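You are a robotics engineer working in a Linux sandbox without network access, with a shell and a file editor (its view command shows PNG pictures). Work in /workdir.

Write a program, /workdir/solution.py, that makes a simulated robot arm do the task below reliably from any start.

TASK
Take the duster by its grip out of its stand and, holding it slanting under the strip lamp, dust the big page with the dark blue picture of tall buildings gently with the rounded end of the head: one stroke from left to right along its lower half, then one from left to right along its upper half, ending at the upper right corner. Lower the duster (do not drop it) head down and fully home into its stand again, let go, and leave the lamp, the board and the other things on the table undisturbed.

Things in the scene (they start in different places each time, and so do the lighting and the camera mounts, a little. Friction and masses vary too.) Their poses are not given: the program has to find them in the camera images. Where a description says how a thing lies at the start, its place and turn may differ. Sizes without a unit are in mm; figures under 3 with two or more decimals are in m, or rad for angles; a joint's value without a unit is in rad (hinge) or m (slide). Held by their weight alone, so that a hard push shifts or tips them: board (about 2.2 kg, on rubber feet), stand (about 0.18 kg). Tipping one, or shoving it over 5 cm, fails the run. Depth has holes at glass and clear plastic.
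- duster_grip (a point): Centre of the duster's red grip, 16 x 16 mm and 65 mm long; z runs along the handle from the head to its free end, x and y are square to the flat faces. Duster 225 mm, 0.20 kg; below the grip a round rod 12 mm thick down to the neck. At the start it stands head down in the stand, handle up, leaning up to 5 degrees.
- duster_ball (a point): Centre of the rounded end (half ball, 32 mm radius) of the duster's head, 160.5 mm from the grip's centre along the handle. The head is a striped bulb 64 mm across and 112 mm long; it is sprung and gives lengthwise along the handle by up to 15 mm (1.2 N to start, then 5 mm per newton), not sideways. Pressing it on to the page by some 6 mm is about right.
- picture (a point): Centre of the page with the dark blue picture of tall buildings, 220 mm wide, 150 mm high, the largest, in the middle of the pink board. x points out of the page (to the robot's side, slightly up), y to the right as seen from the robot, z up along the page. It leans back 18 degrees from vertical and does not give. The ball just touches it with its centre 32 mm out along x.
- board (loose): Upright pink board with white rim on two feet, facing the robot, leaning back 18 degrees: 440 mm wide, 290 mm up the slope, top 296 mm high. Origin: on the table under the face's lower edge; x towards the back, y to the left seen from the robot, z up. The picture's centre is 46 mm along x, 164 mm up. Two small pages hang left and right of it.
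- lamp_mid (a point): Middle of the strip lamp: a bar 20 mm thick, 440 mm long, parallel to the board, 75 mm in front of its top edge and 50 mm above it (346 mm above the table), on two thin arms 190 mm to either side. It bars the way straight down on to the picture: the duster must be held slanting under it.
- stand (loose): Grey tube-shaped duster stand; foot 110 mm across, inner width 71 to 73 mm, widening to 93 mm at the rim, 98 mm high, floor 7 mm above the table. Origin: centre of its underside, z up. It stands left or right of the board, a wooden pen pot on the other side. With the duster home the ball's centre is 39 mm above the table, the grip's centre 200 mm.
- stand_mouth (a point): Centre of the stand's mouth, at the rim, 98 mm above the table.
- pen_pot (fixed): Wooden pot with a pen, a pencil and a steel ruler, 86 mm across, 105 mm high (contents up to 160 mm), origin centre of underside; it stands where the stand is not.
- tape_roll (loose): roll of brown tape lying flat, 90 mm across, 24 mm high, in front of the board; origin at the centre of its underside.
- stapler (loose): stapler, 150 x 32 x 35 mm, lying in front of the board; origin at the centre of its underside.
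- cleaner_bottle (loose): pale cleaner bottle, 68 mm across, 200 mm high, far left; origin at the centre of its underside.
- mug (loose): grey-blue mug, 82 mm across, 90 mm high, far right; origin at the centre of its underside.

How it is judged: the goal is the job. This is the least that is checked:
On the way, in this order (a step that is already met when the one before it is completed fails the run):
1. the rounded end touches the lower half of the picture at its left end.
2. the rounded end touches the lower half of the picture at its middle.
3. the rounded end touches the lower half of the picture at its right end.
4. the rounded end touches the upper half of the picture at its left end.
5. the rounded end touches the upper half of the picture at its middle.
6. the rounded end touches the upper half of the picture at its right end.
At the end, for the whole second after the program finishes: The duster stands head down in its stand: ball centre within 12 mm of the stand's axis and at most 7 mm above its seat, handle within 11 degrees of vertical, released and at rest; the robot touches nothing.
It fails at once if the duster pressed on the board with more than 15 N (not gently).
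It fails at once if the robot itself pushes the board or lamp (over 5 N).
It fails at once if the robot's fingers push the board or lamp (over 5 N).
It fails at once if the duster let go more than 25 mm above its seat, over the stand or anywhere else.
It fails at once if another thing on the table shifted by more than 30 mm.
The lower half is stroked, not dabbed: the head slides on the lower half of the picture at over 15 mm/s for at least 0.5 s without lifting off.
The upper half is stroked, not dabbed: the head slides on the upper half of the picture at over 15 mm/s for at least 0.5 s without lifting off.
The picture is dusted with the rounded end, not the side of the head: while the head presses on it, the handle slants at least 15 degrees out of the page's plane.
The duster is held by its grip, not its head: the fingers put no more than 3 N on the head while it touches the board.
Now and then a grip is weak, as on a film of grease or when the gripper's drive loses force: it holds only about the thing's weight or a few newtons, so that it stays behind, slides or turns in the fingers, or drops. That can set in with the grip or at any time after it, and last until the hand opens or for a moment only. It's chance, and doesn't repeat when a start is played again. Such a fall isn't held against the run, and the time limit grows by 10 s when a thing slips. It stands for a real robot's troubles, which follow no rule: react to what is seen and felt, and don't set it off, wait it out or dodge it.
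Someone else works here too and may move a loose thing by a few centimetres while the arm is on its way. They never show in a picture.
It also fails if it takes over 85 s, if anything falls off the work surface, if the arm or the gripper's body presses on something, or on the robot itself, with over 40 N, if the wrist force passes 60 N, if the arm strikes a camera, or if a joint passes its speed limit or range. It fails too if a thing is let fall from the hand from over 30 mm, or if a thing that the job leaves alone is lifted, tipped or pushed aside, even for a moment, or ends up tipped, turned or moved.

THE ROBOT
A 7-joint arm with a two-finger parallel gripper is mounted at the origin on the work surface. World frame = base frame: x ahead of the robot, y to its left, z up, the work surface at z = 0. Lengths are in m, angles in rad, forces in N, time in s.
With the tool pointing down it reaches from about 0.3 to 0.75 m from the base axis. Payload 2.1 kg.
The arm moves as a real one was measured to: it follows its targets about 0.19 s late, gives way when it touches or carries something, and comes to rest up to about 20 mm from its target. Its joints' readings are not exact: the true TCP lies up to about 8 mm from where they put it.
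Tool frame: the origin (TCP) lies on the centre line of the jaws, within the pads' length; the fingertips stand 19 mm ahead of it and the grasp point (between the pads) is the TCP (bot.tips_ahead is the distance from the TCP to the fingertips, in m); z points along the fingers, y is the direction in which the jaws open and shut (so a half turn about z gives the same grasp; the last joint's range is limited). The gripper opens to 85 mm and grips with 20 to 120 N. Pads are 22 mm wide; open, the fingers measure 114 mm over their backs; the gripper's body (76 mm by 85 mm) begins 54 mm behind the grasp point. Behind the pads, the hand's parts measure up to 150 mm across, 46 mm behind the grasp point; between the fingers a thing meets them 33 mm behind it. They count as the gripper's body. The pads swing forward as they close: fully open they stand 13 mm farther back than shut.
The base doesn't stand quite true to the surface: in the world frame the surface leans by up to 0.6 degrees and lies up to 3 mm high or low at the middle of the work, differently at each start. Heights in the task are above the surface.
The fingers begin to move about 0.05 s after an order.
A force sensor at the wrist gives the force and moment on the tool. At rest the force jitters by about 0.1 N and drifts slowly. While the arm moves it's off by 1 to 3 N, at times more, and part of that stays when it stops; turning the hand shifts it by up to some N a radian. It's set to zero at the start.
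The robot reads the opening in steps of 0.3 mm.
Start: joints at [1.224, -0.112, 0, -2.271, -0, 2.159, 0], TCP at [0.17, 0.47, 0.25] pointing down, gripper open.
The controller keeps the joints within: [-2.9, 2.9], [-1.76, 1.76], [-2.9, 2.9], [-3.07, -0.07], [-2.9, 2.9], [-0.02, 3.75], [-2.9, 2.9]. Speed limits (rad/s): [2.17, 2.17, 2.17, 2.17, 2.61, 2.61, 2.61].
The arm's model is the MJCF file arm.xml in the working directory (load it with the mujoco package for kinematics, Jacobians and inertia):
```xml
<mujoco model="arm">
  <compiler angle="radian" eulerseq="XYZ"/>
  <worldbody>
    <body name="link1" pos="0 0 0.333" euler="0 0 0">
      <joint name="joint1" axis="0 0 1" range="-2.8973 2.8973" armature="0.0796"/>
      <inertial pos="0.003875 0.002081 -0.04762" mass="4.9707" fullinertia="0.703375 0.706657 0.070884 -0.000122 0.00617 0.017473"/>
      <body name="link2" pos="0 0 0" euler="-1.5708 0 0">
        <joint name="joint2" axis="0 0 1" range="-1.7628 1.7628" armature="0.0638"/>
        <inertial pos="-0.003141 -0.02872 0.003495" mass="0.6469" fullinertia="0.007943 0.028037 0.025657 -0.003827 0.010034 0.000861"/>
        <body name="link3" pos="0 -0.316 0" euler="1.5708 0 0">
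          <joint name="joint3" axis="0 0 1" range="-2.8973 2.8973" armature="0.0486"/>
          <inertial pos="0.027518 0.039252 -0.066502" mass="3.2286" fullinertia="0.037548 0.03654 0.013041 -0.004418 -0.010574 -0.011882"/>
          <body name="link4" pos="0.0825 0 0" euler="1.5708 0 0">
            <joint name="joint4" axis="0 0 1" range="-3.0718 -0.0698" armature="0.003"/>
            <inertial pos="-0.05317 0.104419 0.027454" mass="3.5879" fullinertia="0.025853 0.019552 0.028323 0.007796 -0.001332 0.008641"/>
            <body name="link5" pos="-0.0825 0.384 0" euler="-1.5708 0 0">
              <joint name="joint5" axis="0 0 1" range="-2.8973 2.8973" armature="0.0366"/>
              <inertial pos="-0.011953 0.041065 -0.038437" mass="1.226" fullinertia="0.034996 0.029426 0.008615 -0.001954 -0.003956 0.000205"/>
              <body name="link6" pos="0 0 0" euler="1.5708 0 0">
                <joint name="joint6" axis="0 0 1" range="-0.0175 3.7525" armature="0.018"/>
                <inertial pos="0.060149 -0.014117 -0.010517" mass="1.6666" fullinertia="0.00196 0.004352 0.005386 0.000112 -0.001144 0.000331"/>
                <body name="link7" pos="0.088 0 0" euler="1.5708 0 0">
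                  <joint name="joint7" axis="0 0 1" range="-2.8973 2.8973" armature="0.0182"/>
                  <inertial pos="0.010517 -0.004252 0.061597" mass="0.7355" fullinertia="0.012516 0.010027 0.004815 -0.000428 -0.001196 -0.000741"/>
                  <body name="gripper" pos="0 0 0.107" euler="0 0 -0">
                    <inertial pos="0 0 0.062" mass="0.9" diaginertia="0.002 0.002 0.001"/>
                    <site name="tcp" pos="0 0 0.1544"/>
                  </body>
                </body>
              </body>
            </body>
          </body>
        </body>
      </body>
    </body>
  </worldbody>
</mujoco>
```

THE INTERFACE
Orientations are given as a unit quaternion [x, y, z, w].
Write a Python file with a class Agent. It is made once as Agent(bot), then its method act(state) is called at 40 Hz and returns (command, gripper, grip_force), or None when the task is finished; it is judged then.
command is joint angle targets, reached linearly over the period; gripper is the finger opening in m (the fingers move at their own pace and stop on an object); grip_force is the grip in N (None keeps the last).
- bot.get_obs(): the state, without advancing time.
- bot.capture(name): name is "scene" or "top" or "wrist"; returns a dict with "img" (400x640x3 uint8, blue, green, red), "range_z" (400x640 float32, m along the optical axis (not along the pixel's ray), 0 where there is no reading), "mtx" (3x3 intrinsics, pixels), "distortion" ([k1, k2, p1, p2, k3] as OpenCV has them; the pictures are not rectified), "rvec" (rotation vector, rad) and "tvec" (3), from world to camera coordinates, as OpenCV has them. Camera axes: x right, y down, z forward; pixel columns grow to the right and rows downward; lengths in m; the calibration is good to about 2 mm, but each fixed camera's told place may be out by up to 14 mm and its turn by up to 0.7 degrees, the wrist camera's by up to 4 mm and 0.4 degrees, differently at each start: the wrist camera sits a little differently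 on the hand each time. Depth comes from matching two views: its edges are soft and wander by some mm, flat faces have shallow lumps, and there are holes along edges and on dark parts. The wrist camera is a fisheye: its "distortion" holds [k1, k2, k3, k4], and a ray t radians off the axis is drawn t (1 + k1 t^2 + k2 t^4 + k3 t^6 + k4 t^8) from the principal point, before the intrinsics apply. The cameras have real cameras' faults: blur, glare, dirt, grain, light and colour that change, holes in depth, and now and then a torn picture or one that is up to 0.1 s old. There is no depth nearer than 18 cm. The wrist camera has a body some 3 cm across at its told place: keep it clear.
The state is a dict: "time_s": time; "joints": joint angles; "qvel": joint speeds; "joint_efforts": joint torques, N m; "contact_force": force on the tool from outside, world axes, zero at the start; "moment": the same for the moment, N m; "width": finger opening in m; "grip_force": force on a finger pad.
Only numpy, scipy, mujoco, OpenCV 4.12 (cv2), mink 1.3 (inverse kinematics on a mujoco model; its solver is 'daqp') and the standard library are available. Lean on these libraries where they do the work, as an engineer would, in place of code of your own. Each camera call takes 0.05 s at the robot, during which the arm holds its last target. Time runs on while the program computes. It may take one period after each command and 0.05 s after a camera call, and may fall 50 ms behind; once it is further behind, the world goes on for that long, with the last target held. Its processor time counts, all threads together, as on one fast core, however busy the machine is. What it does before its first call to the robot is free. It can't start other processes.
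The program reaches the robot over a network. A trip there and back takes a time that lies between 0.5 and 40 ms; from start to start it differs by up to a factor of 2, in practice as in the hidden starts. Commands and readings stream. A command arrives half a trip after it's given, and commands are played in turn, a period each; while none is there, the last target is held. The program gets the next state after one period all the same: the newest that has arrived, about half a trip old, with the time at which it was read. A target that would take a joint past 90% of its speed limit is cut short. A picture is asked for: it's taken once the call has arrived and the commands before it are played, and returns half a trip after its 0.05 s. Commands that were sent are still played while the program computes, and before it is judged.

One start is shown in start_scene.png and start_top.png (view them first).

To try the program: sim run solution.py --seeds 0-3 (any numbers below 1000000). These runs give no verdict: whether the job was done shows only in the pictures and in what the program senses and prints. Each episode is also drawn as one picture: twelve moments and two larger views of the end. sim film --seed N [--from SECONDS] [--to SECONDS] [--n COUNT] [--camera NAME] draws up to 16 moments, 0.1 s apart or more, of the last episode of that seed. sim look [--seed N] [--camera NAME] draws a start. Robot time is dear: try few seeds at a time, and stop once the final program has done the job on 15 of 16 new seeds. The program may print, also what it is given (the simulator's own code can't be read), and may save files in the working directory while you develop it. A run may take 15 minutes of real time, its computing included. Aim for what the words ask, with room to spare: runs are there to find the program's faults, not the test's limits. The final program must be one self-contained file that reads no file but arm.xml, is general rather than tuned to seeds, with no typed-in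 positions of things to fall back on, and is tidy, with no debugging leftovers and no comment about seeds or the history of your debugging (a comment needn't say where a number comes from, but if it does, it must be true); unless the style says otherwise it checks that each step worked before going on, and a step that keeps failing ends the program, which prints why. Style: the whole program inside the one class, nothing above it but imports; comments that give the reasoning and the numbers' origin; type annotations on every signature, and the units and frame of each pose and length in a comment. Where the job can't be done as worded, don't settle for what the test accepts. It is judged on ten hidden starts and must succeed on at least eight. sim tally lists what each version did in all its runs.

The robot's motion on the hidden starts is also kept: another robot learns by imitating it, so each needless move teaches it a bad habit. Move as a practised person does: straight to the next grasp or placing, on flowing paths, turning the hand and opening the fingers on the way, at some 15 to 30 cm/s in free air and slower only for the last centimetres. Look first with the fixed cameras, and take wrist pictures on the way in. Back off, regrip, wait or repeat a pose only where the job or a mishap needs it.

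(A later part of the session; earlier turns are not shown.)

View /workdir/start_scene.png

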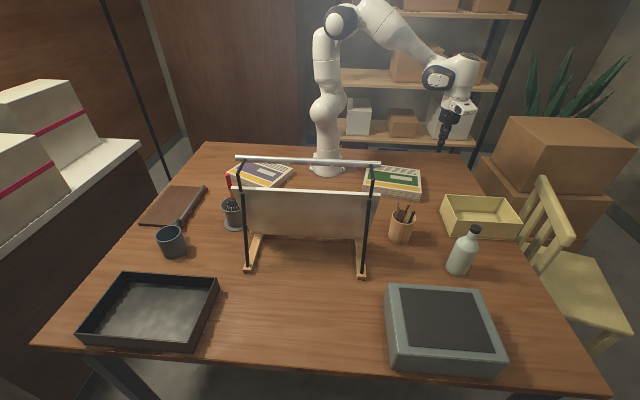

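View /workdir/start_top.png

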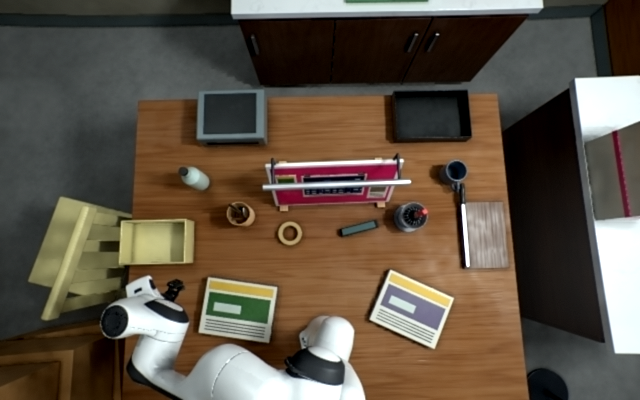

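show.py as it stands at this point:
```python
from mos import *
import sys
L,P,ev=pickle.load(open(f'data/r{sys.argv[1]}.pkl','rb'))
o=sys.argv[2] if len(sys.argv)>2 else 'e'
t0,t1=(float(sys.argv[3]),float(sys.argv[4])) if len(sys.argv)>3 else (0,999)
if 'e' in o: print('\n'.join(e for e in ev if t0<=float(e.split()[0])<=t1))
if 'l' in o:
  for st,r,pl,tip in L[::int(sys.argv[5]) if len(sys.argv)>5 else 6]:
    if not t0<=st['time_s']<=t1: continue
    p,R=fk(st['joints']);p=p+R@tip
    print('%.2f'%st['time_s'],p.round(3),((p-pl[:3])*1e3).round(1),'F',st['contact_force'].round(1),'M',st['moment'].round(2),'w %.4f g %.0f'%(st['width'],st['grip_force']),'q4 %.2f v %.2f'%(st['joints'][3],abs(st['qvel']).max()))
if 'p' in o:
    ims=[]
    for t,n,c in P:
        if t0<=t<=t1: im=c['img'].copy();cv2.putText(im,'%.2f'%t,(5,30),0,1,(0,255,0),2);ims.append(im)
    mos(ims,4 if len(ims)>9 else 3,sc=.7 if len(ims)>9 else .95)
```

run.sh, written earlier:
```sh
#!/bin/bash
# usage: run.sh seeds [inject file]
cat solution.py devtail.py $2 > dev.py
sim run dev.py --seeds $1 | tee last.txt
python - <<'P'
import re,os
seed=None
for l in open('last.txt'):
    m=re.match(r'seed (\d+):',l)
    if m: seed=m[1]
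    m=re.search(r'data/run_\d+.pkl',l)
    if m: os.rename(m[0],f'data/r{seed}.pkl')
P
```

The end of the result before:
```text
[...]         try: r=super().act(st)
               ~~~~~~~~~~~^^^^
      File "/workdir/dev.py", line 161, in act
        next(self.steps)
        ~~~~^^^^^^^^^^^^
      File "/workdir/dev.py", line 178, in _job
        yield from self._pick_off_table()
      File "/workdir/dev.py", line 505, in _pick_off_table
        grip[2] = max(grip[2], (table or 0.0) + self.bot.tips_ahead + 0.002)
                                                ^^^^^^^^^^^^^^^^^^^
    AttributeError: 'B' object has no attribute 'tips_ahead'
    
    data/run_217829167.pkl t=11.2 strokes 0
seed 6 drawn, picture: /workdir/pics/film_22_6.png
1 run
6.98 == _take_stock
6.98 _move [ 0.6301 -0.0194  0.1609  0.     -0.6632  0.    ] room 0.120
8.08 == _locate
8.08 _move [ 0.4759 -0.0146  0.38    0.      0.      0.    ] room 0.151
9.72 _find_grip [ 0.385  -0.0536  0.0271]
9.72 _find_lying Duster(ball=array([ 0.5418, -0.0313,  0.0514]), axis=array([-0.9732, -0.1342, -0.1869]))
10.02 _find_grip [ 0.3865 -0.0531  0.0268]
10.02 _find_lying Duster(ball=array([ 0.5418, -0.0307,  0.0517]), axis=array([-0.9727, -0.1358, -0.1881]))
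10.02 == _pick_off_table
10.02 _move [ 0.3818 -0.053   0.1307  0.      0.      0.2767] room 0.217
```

```bash
cd /workdir; wc -l solution.py; grep -o "    def [a-z_]*" solution.py | sort | uniq -d; sed -i 's/        class B:/        class B:\n            tips_ahead=bot.tips_ahead/' devtail.py; ./run.sh 6-6 inj.py; python show.py 6 ep 9 24 | cut -c1-150; python show.py 6 l 11 19 5| cut -c1-150
```

View /workdir/m.png

```text
1100 solution.py
    def sight
seed 6: ran (29.15 s, 0.12 s of it while the program computed)
  peaks (forces smoothed over 0.04 s; joint_speed as a share of its limit): {'wrist_N': 31.64, 'joint_speed': 0.58}
  printed:
    The duster slipped at 7.5 s.
    The duster slipped at 18.3 s.
    The duster slipped at 24.4 s.
    Stopped: the fallen duster cannot be found at rest
    data/run_217941635.pkl t=27.8 strokes 0
seed 6 drawn, picture: /workdir/pics/film_23_6.png
1 run
10.22 _find_grip [ 0.3811 -0.0343  0.0274]
10.22 _find_lying Duster(ball=array([ 0.5358, -0.0024,  0.051 ]), axis=array([-0.9626, -0.1971, -0.1856]))
10.53 _find_grip [ 0.3811 -0.0335  0.0276]
10.53 _find_lying Duster(ball=array([ 0.5361, -0.0016,  0.0511]), axis=array([-0.9631, -0.1963, -0.1839]))
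10.53 == _pick_off_table
10.53 _move [ 0.3777 -0.0339  0.1308  0.      0.      0.2905] room 0.218
11.67 _move [ 0.3777 -0.0339  0.0454  0.      0.      0.2905] room 0.236
11.67 _move [ 0.3777 -0.0339  0.0304  0.      0.      0.2905] room 0.232
13.12 == _close
15.44 _move [ 0.3785 -0.0339  0.31    0.1    -0.3344  0.2905] room 0.098
18.27 == _take_stock
18.87 == _locate
18.87 _move [ 0.3586 -0.0322  0.38    0.      0.      0.    ] room 0.256
19.99 _find_grip [ 0.3839 -0.0405  0.0303]
19.99 _find_lying Duster(ball=array([ 0.5323, -0.0054,  0.0515]), axis=array([-0.9605, -0.2141, -0.1779]))
20.30 _find_grip [ 0.3839 -0.0401  0.0304]
20.30 _find_lying Duster(ball=array([ 0.5324, -0.0056,  0.0507]), axis=array([-0.9614, -0.2137, -0.1732]))
20.30 == _pick_off_table
20.30 _move [ 0.3742 -0.0408  0.1322  0.      0.      0.3272] room 0.222
21.36 _move [ 0.3742 -0.0408  0.0457  0.      0.      0.3272] room 0.240
21.36 _move [ 0.3742 -0.0408  0.0307  0.      0.      0.3272] room 0.236
22.83 == _close
11.03 [ 0.459 -0.024  0.328] [-1.  -0.5 -3.3] F [-1.7  0.3  1.7] M [-0.03  0.08  0.02] w 0.0401 g 0 q4 -2.25 v 0.91
11.16 [ 0.446 -0.025  0.294] [-1.3 -0.6 -5.1] F [ 1.7 -0.3  0.6] M [-0.02  0.07  0.01] w 0.0401 g 0 q4 -2.36 v 0.79
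11.28 [ 0.433 -0.027  0.262] [-0.8 -0.4 -3.8] F [-1.  -1.1  0.8] M [-0.01  0.07  0.  ] w 0.0401 g 0 q4 -2.45 v 0.71
11.41 [ 0.42  -0.029  0.232] [-0.2 -0.4 -2.2] F [-0.3  0.3  0.4] M [-0.02  0.06  0.02] w 0.0401 g 0 q4 -2.54 v 0.72
11.53 [ 0.407 -0.03   0.2  ] [-0.3 -0.4 -1.2] F [0.6 0.3 2.2] M [-0.02  0.07  0.01] w 0.0401 g 0 q4 -2.62 v 0.77
11.74 [ 0.384 -0.033  0.148] [-4.3 -0.6 -9.2] F [ 0.1 -0.2 -1.4] M [-0.05  0.12  0.01] w 0.0401 g 0 q4 -2.74 v 0.66
11.87 [ 0.376 -0.034  0.13 ] [-3.4 -0.1 -6.3] F [-0.2 -0.2 -1.9] M [-0.03  0.2   0.02] w 0.0401 g 0 q4 -2.78 v 0.23
11.99 [ 0.379 -0.034  0.128] [ 1.2 -0.2  1.5] F [-0.1 -0.8  0.9] M [-0.02  0.06  0.01] w 0.0401 g 0 q4 -2.78 v 0.13
12.12 [ 0.381 -0.034  0.122] [ 3.1 -0.2  6.4] F [ 0.1 -0.4  1.9] M [-0.02  0.05  0.01] w 0.0401 g 0 q4 -2.78 v 0.37
12.24 [ 0.38  -0.034  0.105] [ 2.1 -0.2  4.3] F [ 0.1 -1.1  0.1] M [-0.02  0.08  0.01] w 0.0401 g 0 q4 -2.79 v 0.47
12.37 [ 0.378 -0.034  0.086] [ 0.8 -0.2  0.8] F [ 0.8 -0.9  0.3] M [-0.02  0.11  0.02] w 0.0401 g 0 q4 -2.79 v 0.47
12.49 [ 0.378 -0.034  0.07 ] [ 0.6 -0.2 -0.7] F [0.7 0.  0.1] M [-0.02  0.06 -0.  ] w 0.0401 g 0 q4 -2.79 v 0.42
12.62 [ 0.378 -0.034  0.055] [ 0.5 -0.1 -0.6] F [ 0.8 -1.5 -0. ] M [-0.02  0.08  0.01] w 0.0401 g 0 q4 -2.79 v 0.36
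12.74 [ 0.379 -0.034  0.045] [ 1.1 -0.1  0.3] F [-0.7 -0.3 -0.4] M [-0.01  0.07  0.01] w 0.0401 g 0 q4 -2.79 v 0.22
12.87 [ 0.379 -0.034  0.04 ] [ 1.7 -0.2  1.5] F [-0.7  0.   0.1] M [-0.01  0.06 -0.  ] w 0.0401 g 0 q4 -2.79 v 0.12
12.99 [ 0.379 -0.034  0.036] [ 1.3 -0.2  2. ] F [-0.1 -0.5 -0.1] M [-0.01  0.07  0.01] w 0.0401 g 0 q4 -2.79 v 0.12
13.12 [ 0.378 -0.034  0.032] [ 0.6 -0.1  1.3] F [ 0.3 -0.2 -0.2] M [-0.02  0.08  0.  ] w 0.0401 g 0 q4 -2.79 v 0.07
13.24 [ 0.378 -0.034  0.031] [ 0.2 -0.   0.9] F [ 0.6 -0.3  0.2] M [-0.02 -0.01  0.01] w 0.0342 g 0 q4 -2.79 v 0.01
13.37 [ 0.378 -0.034  0.031] [0.2 0.3 0.9] F [-1.8  0.3  5.8] M [0.23 0.55 0.51] w 0.0159 g 33 q4 -2.79 v 0.03
13.49 [ 0.378 -0.034  0.032] [0.8 0.2 1.4] F [ 0.4  0.  -0.3] M [0.07 0.05 0.04] w 0.0134 g 99 q4 -2.79 v 0.00
13.62 [ 0.378 -0.034  0.032] [0.8 0.1 1.4] F [ 0.4 -0.1 -0.9] M [0.02 0.01 0.02] w 0.0146 g 51 q4 -2.79 v 0.01
13.74 [ 0.378 -0.034  0.032] [ 0.8 -0.   1.4] F [ 0.6 -0.3 -1. ] M [-0.   -0.    0.02] w 0.0152 g 36 q4 -2.79 v 0.01
13.87 [ 0.378 -0.034  0.032] [ 0.8 -0.2  1.4] F [ 0.6 -0.5 -0.9] M [-0.02  0.   -0.01] w 0.0156 g 27 q4 -2.79 v 0.01
13.99 [ 0.378 -0.034  0.032] [ 0.8 -0.3  1.4] F [ 0.6 -0.4 -1. ] M [-0.05 -0.02 -0.01] w 0.0159 g 22 q4 -2.79 v 0.01
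14.12 [ 0.378 -0.034  0.032] [ 0.8 -0.4  1.4] F [-0.1 -0.  -0.7] M [0.1  0.13 0.06] w 0.0159 g 18 q4 -2.79 v 0.01
14.24 [ 0.378 -0.034  0.032] [ 0.8 -0.1  1.4] F [-0.1 -0.3 -0.6] M [0.05 0.13 0.03] w 0.0159 g 13 q4 -2.79 v 0.01
14.37 [ 0.378 -0.034  0.032] [0.8 0.1 1.4] F [-0.2 -0.5 -0.6] M [-0.04  0.2   0.01] w 0.0162 g 10 q4 -2.79 v 0.01
14.49 [ 0.378 -0.034  0.032] [ 0.8 -0.   1.4] F [ 0.3 -0.3 -0.7] M [-0.    0.09  0.01] w 0.0162 g 9 q4 -2.79 v 0.00
14.62 [ 0.378 -0.034  0.032] [0.8 0.  1.4] F [-0.1 -0.1 -0.8] M [0.01 0.11 0.02] w 0.0162 g 8 q4 -2.79 v 0.01
14.74 [ 0.378 -0.034  0.032] [0.8 0.2 1.4] F [-0.2 -0.2 -0.8] M [0.01 0.13 0.01] w 0.0162 g 7 q4 -2.79 v 0.00
14.87 [ 0.378 -0.034  0.032] [0.8 0.2 1.4] F [ 0.  -0.3 -0.6] M [-0.    0.11  0.02] w 0.0162 g 6 q4 -2.79 v 0.00
14.99 [ 0.378 -0.034  0.032] [0.8 0.1 1.4] F [ 0.1 -0.1 -0.7] M [0.   0.1  0.01] w 0.0162 g 6 q4 -2.79 v 0.00
15.12 [ 0.378 -0.034  0.032] [0.8 0.1 1.4] F [ 0.1 -0.2 -0.7] M [0.   0.1  0.01] w 0.0162 g 6 q4 -2.79 v 0.01
15.24 [ 0.378 -0.034  0.032] [0.8 0.1 1.4] F [ 0.1 -0.1 -0.6] M [0.03 0.09 0.03] w 0.0162 g 5 q4 -2.79 v 0.00
15.37 [ 0.378 -0.034  0.032] [0.7 0.2 1.3] F [ 0.5 -0.  -0.7] M [0.01 0.   0.02] w 0.0162 g 5 q4 -2.79 v 0.00
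15.49 [ 0.378 -0.034  0.032] [0.7 0.3 1.2] F [ 0.6 -0.1 -0.8] M [ 0.03 -0.04  0.02] w 0.0162 g 5 q4 -2.79 v 0.00
15.62 [ 0.378 -0.034  0.032] [0.7 0.3 1.2] F [ 0.4 -0.1 -0.7] M [ 0.03 -0.02  0.01] w 0.0162 g 5 q4 -2.79 v 0.01
15.74 [ 0.378 -0.033  0.032] [ 0.7  0.4 -0.5] F [ 0.4  0.1 -1.1] M [0.02 0.09 0.01] w 0.0162 g 3 q4 -2.79 v 0.18
15.87 [ 0.379 -0.034  0.036] [ 0.8  0.2 -3.1] F [ 0.5 -0.6 -2.4] M [0.06 0.09 0.04] w 0.0162 g 2 q4 -2.79 v 0.25
15.99 [ 0.379 -0.034  0.049] [ 1.7 -0.1 -3.5] F [ 0.3  0.2 -0.7] M [-0.03  0.11  0.02] w 0.0162 g 0 q4 -2.81 v 0.49
16.12 [ 0.381 -0.034  0.067] [ 2.8 -0.1 -1.1] F [-0.4 -0.3  1.6] M [-0.04  0.12  0.  ] w 0.0162 g 0 q4 -2.82 v 0.59
16.24 [ 0.38  -0.034  0.085] [2.6 0.3 1. ] F [ 0.  -0.8  0.6] M [-0.03  0.18  0.01] w 0.0162 g 0 q4 -2.84 v 0.56
16.37 [ 0.379 -0.034  0.102] [1.4 0.1 1.2] F [ 0.3 -0.5 -0.1] M [-0.05  0.23  0.01] w 0.0162 g 0 q4 -2.86 v 0.51
16.49 [ 0.378 -0.034  0.117] [ 0.5 -0.4  0.4] F [ 0.6  0.4 -0.1] M [-0.06  0.27  0.01] w 0.0162 g 0 q4 -2.87 v 0.48
16.62 [ 0.378 -0.035  0.133] [ 0.3 -0.7 -0.2] F [-0.2 -1.1 -0.4] M [-0.08  0.31  0.  ] w 0.0162 g 0 q4 -2.88 v 0.47
16.74 [ 0.379 -0.034  0.149] [ 0.6 -0.6 -0.2] F [ 0.9 -0.4 -0.3] M [-0.08  0.33  0.02] w 0.0162 g 0 q4 -2.88 v 0.46
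16.87 [ 0.379 -0.034  0.166] [ 0.9 -0.2  0.2] F [0.6 0.8 0.8] M [-0.07  0.36  0.01] w 0.0162 g 0 q4 -2.88 v 0.45
16.99 [ 0.379 -0.034  0.182] [ 0.9 -0.1  0.4] F [-0.3 -1.1 -0.1] M [-0.08  0.41  0.01] w 0.0162 g 0 q4 -2.88 v 0.44
17.12 [ 0.378 -0.034  0.198] [ 0.3 -0.3  0.1] F [ 0.3 -0.2  0.9] M [-0.1   0.44  0.01] w 0.0162 g 0 q4 -2.88 v 0.42
17.24 [ 0.378 -0.034  0.214] [-0.4 -0.4 -0.4] F [ 0.1 -0.1  0.2] M [-0.1  0.5 -0. ] w 0.0162 g 0 q4 -2.88 v 0.39
17.37 [ 0.378 -0.034  0.23 ] [-0.5 -0.3 -0.3] F [-1.1  0.2 -0.1] M [-0.1   0.52 -0.  ] w 0.0162 g 0 q4 -2.87 v 0.36
17.49 [ 0.378 -0.034  0.247] [-0.3 -0.2  0. ] F [ 1.6  0.2 -0.1] M [-0.12  0.55  0.  ] w 0.0162 g 0 q4 -2.86 v 0.33
17.62 [ 0.378 -0.034  0.263] [-0.2 -0.1  0.1] F [ 0.2 -0.6 -0.5] M [-0.12  0.59  0.01] w 0.0162 g 0 q4 -2.85 v 0.30
17.74 [ 0.378 -0.034  0.279] [-0.2 -0.   0. ] F [ 0.2 -0.5  0.5] M [-0.14  0.62  0.  ] w 0.0162 g 0 q4 -2.84 v 0.28
17.87 [ 0.378 -0.034  0.295] [-0.3  0.1  0.1] F [ 0.8 -0.5  0.7] M [-0.14  0.65  0.01] w 0.0162 g 0 q4 -2.82 v 0.21
17.99 [ 0.378 -0.034  0.305] [-0.5  0.3  0. ] F [-0.1 -0.   1.1] M [-0.14  0.66  0.01] w 0.0162 g 0 q4 -2.81 v 0.11
18.12 [ 0.378 -0.034  0.309] [-0.8  0.4 -0.7] F [ 0.1 -0.5  0.5] M [-0.13  0.67  0.02] w 0.0162 g 0 q4 -2.81 v 0.02
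18.24 [ 0.378 -0.034  0.309] [-0.8  0.3 -1.3] F [-0.  -0.2 -0.2] M [-0.14  0.7   0.01] w 0.0103 g 0 q4 -2.81 v 0.00
18.37 [ 0.378 -0.034  0.309] [-0.8  0.2 -1.3] F [-0.1 -0.1  0. ] M [-0.14  0.72  0.01] w 0.0000 g 0 q4 -2.81 v 0.01
18.49 [ 0.378 -0.034  0.309] [-0.8  0.  -1.3] F [ 0.2 -0.1  0.2] M [-0.15  0.68  0.01] w 0.0000 g 0 q4 -2.81 v 0.01
18.62 [ 0.378 -0.034  0.309] [-0.8 -0.  -1.2] F [ 0.1 -0.1  0.3] M [-0.15  0.69 -0.  ] w 0.0096 g 0 q4 -2.81 v 0.01
18.74 [ 0.378 -0.034  0.309] [-0.7 -0.  -1.2] F [ 0.1 -0.3  0.3] M [-0.15  0.69  0.  ] w 0.0283 g 0 q4 -2.81 v 0.01
18.87 [ 0.378 -0.034  0.309] [-0.7 -0.1 -1.2] F [-0.1 -0.2  0.2] M [-0.15  0.69  0.  ] w 0.0470 g 0 q4 -2.81 v 0.01
18.99 [ 0.378 -0.034  0.309] [-0.7 -0.1 -1.2] F [ 0.1 -0.1  0.2] M [-0.15  0.7   0.  ] w 0.0578 g 0 q4 -2.81 v 0.01
```

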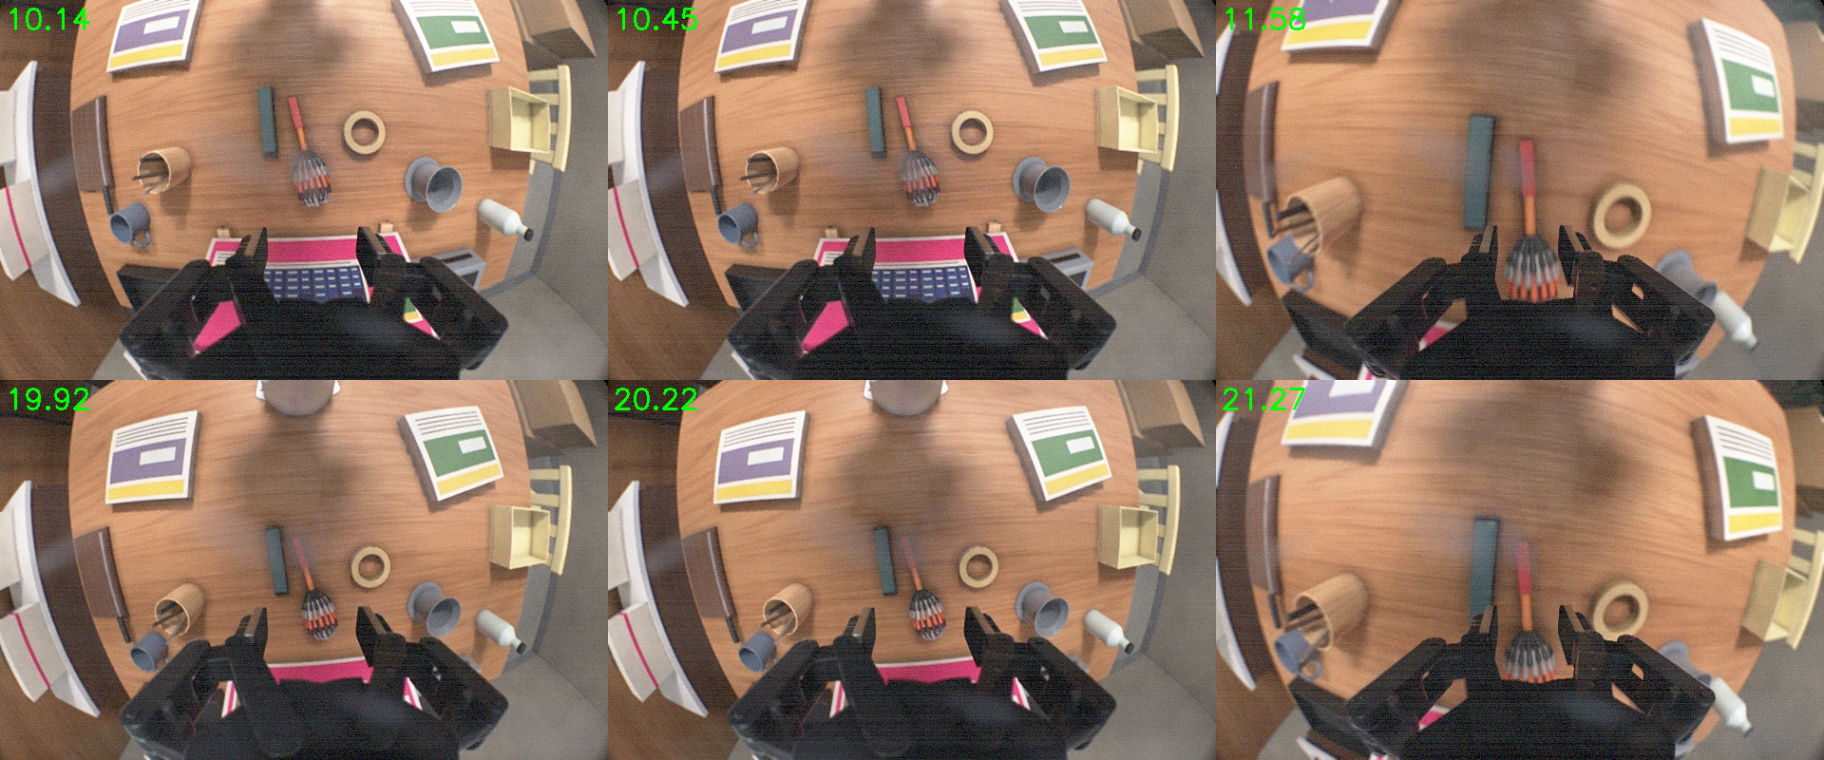

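```bash
cd /workdir; python show.py 6 l 22.2 24.6 2| cut -c1-150;  sim film --seed 6 --from 22 --to 24.5 --n 12 --camera wrist
```

View /workdir/pics/part_1_6.png

```text
22.21 [ 0.373 -0.041  0.069] [-0.9  0.2 -0.8] F [ 0.1 -0.   0.5] M [-0.01  0.06  0.  ] w 0.0401 g 0 q4 -2.81 v 0.44
22.26 [ 0.373 -0.04   0.063] [-1.   0.3 -0.9] F [-0.3 -0.3 -0.2] M [-0.01  0.08  0.01] w 0.0401 g 0 q4 -2.81 v 0.42
22.31 [ 0.373 -0.04   0.057] [-0.7  0.3 -0.7] F [-1.2  0.  -0.5] M [-0.02  0.09 -0.  ] w 0.0401 g 0 q4 -2.80 v 0.39
22.36 [ 0.374 -0.04   0.052] [-0.2  0.4 -0.3] F [-0.9 -0.8 -0.6] M [-0.01  0.08  0.01] w 0.0401 g 0 q4 -2.80 v 0.34
22.41 [ 0.375 -0.04   0.049] [0.7 0.3 1. ] F [-11.1   1.3  28. ] M [-0.57  3.23 -0.36] w 0.0401 g 16 q4 -2.80 v 0.10
22.46 [ 0.376 -0.041  0.05 ] [1.7 0.2 4.9] F [-4.8  0.9 12.9] M [-0.26  1.4  -0.14] w 0.0401 g 6 q4 -2.80 v 0.05
22.51 [ 0.377 -0.041  0.05 ] [2.9 0.1 8.2] F [-3.5  0.2 10.6] M [-0.21  1.08 -0.11] w 0.0401 g 5 q4 -2.80 v 0.07
22.56 [ 0.378 -0.041  0.05 ] [ 3.6 -0.  10.5] F [-4.1  0.5 10.8] M [-0.2   1.18 -0.13] w 0.0401 g 5 q4 -2.80 v 0.06
22.61 [ 0.378 -0.041  0.05 ] [ 4.  -0.1 12.1] F [-5.7  0.6 16.4] M [-0.3   1.64 -0.18] w 0.0401 g 8 q4 -2.80 v 0.08
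22.66 [ 0.379 -0.041  0.049] [ 4.4 -0.1 13.6] F [-7.9  1.1 21.2] M [-0.42  2.12 -0.23] w 0.0401 g 11 q4 -2.80 v 0.07
22.71 [ 0.379 -0.041  0.049] [ 4.9 -0.2 15.1] F [-7.7  1.1 21.8] M [-0.45  2.12 -0.24] w 0.0401 g 11 q4 -2.80 v 0.06
22.76 [ 0.38  -0.041  0.049] [ 5.4 -0.2 16.5] F [-7.6  0.9 21.9] M [-0.46  2.11 -0.24] w 0.0401 g 11 q4 -2.80 v 0.06
22.81 [ 0.38  -0.041  0.049] [ 5.8 -0.3 17.4] F [-7.5  0.9 22.8] M [-0.48  2.14 -0.24] w 0.0401 g 11 q4 -2.80 v 0.05
22.86 [ 0.38  -0.041  0.049] [ 6.  -0.3 17.9] F [-7.8  1.1 23.8] M [-0.47  2.18 -0.25] w 0.0401 g 12 q4 -2.80 v 0.03
22.91 [ 0.38  -0.041  0.049] [ 5.9 -0.3 18.1] F [-7.2  0.8 24.3] M [-0.54  1.99 -0.22] w 0.0401 g 12 q4 -2.80 v 0.00
22.96 [ 0.38  -0.042  0.049] [ 6.3 -0.8 18.3] F [-4.9 -1.1 22.8] M [-1.05  1.38 -0.16] w 0.0342 g 12 q4 -2.80 v 0.05
23.01 [ 0.381 -0.042  0.049] [ 6.8 -1.7 18.5] F [-3.8  0.  22.3] M [-0.6   1.11 -0.12] w 0.0267 g 11 q4 -2.80 v 0.05
23.06 [ 0.381 -0.043  0.049] [ 6.7 -1.9 18. ] F [ 0.5 -0.9  2.3] M [-0.05 -0.   -0.01] w 0.0193 g 0 q4 -2.80 v 0.12
23.11 [ 0.38  -0.042  0.046] [ 6.  -1.  15.5] F [-12.7   5.8  46.4] M [2.37 3.34 0.15] w 0.0118 g 25 q4 -2.80 v 0.11
23.16 [ 0.381 -0.04   0.047] [ 6.4  1.1 15.8] F [-4.6 -0.8 22.2] M [-0.18  1.2   0.05] w 0.0044 g 11 q4 -2.80 v 0.09
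23.21 [ 0.381 -0.039  0.047] [ 6.6  2.2 15.8] F [-4.8 -0.3 22.1] M [-0.13  1.3   0.06] w 0.0003 g 11 q4 -2.80 v 0.03
23.26 [ 0.381 -0.039  0.047] [ 6.7  2.1 15.9] F [-4.2 -0.2 21.5] M [0.13 1.2  0.03] w 0.0003 g 11 q4 -2.80 v 0.01
23.31 [ 0.381 -0.039  0.047] [ 6.7  1.8 15.9] F [-4.4  0.9 20.7] M [0.39 1.14 0.03] w 0.0003 g 10 q4 -2.80 v 0.01
23.36 [ 0.381 -0.039  0.047] [ 6.7  1.8 15.9] F [-4.3  1.3 20.7] M [0.5  1.16 0.05] w 0.0000 g 10 q4 -2.80 v 0.00
23.41 [ 0.381 -0.039  0.047] [ 6.7  1.8 15.9] F [-4.3  1.3 20.8] M [0.56 1.17 0.04] w 0.0000 g 10 q4 -2.80 v 0.00
23.46 [ 0.381 -0.039  0.047] [ 6.7  1.8 15.9] F [-4.4  1.5 21.3] M [0.56 1.22 0.05] w 0.0000 g 11 q4 -2.80 v 0.00
23.51 [ 0.381 -0.039  0.047] [ 6.7  1.8 15.9] F [-4.8  1.3 21.7] M [0.56 1.3  0.04] w 0.0000 g 11 q4 -2.80 v 0.00
23.56 [ 0.381 -0.039  0.047] [ 6.7  1.8 15.9] F [-5.   1.3 22. ] M [0.56 1.37 0.04] w 0.0000 g 11 q4 -2.80 v 0.00
23.61 [ 0.381 -0.039  0.047] [ 6.8  1.8 15.9] F [-5.4  1.4 22.6] M [0.58 1.44 0.05] w 0.0000 g 11 q4 -2.80 v 0.00
23.66 [ 0.381 -0.039  0.047] [ 6.8  1.7 15.8] F [-5.5  1.6 23. ] M [0.6  1.5  0.05] w 0.0000 g 12 q4 -2.80 v 0.00
23.71 [ 0.381 -0.039  0.047] [ 6.8  1.7 15.8] F [-5.9  1.6 23.3] M [0.66 1.54 0.04] w 0.0000 g 12 q4 -2.80 v 0.00
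23.76 [ 0.381 -0.039  0.047] [ 6.8  1.6 15.8] F [-6.   1.8 23.7] M [0.7  1.61 0.06] w 0.0000 g 12 q4 -2.80 v 0.00
23.81 [ 0.381 -0.039  0.047] [ 6.8  1.6 15.8] F [-6.4  2.1 24.1] M [0.73 1.68 0.05] w 0.0000 g 12 q4 -2.80 v 0.00
23.86 [ 0.381 -0.039  0.047] [ 6.8  1.5 15.8] F [-6.7  2.2 24.7] M [0.76 1.75 0.06] w 0.0000 g 12 q4 -2.80 v 0.01
23.91 [ 0.381 -0.039  0.047] [ 6.8  1.5 15.8] F [-6.7  2.2 24.9] M [0.8  1.79 0.06] w 0.0000 g 13 q4 -2.80 v 0.00
23.96 [ 0.381 -0.039  0.047] [ 6.9  1.5 15.8] F [-7.   2.3 25.3] M [0.83 1.85 0.06] w 0.0000 g 13 q4 -2.80 v 0.00
24.01 [ 0.381 -0.039  0.047] [ 6.9  1.4 15.8] F [-6.9  2.5 25.7] M [0.86 1.91 0.06] w 0.0000 g 13 q4 -2.80 v 0.01
24.06 [ 0.381 -0.039  0.047] [ 6.9  1.4 15.8] F [-7.2  2.5 26.2] M [0.9  1.97 0.06] w 0.0000 g 13 q4 -2.80 v 0.00
24.11 [ 0.381 -0.039  0.047] [ 6.9  1.3 15.8] F [-7.5  2.7 26.7] M [0.92 2.04 0.06] w 0.0000 g 13 q4 -2.80 v 0.00
24.16 [ 0.381 -0.039  0.047] [ 6.9  1.3 15.8] F [-7.7  2.6 27.1] M [0.95 2.1  0.06] w 0.0000 g 14 q4 -2.80 v 0.00
24.21 [ 0.381 -0.039  0.047] [ 6.9  1.3 15.8] F [-8.   2.7 27.4] M [0.98 2.13 0.06] w 0.0000 g 14 q4 -2.80 v 0.01
24.26 [ 0.381 -0.039  0.046] [ 6.9  1.3 15.8] F [-8.1  2.9 27.8] M [1.01 2.19 0.07] w 0.0000 g 14 q4 -2.80 v 0.01
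24.31 [ 0.381 -0.04   0.046] [ 6.9  1.2 15.7] F [-8.2  3.1 28.3] M [1.05 2.23 0.07] w 0.0000 g 14 q4 -2.80 v 0.01
24.36 [ 0.539 -0.004  0.07 ] [ 6.3  1.7 19.6] F [-8.2  2.9 28.5] M [1.03 2.23 0.08] w 0.0000 g 14 q4 -2.80 v 0.02
24.41 [ 0.539 -0.004  0.07 ] [ 6.4  1.6 19.7] F [-8.8  3.  29.1] M [1.09 2.31 0.08] w 0.0000 g 15 q4 -2.80 v 0.01
24.46 [ 0.539 -0.004  0.07 ] [ 6.5  1.5 19.8] F [-8.8  2.9 28.9] M [1.03 2.27 0.07] w 0.0000 g 15 q4 -2.80 v 0.02
24.51 [ 0.539 -0.004  0.07 ] [ 6.5  1.4 19.8] F [-8.9  3.3 29.8] M [1.12 2.38 0.08] w 0.0000 g 15 q4 -2.80 v 0.01
24.56 [ 0.381 -0.04   0.046] [ 7.2  0.9 15.7] F [-8.9  3.1 29.7] M [1.06 2.34 0.08] w 0.0000 g 15 q4 -2.80 v 0.01
picture: /workdir/pics/part_1_6.png
```

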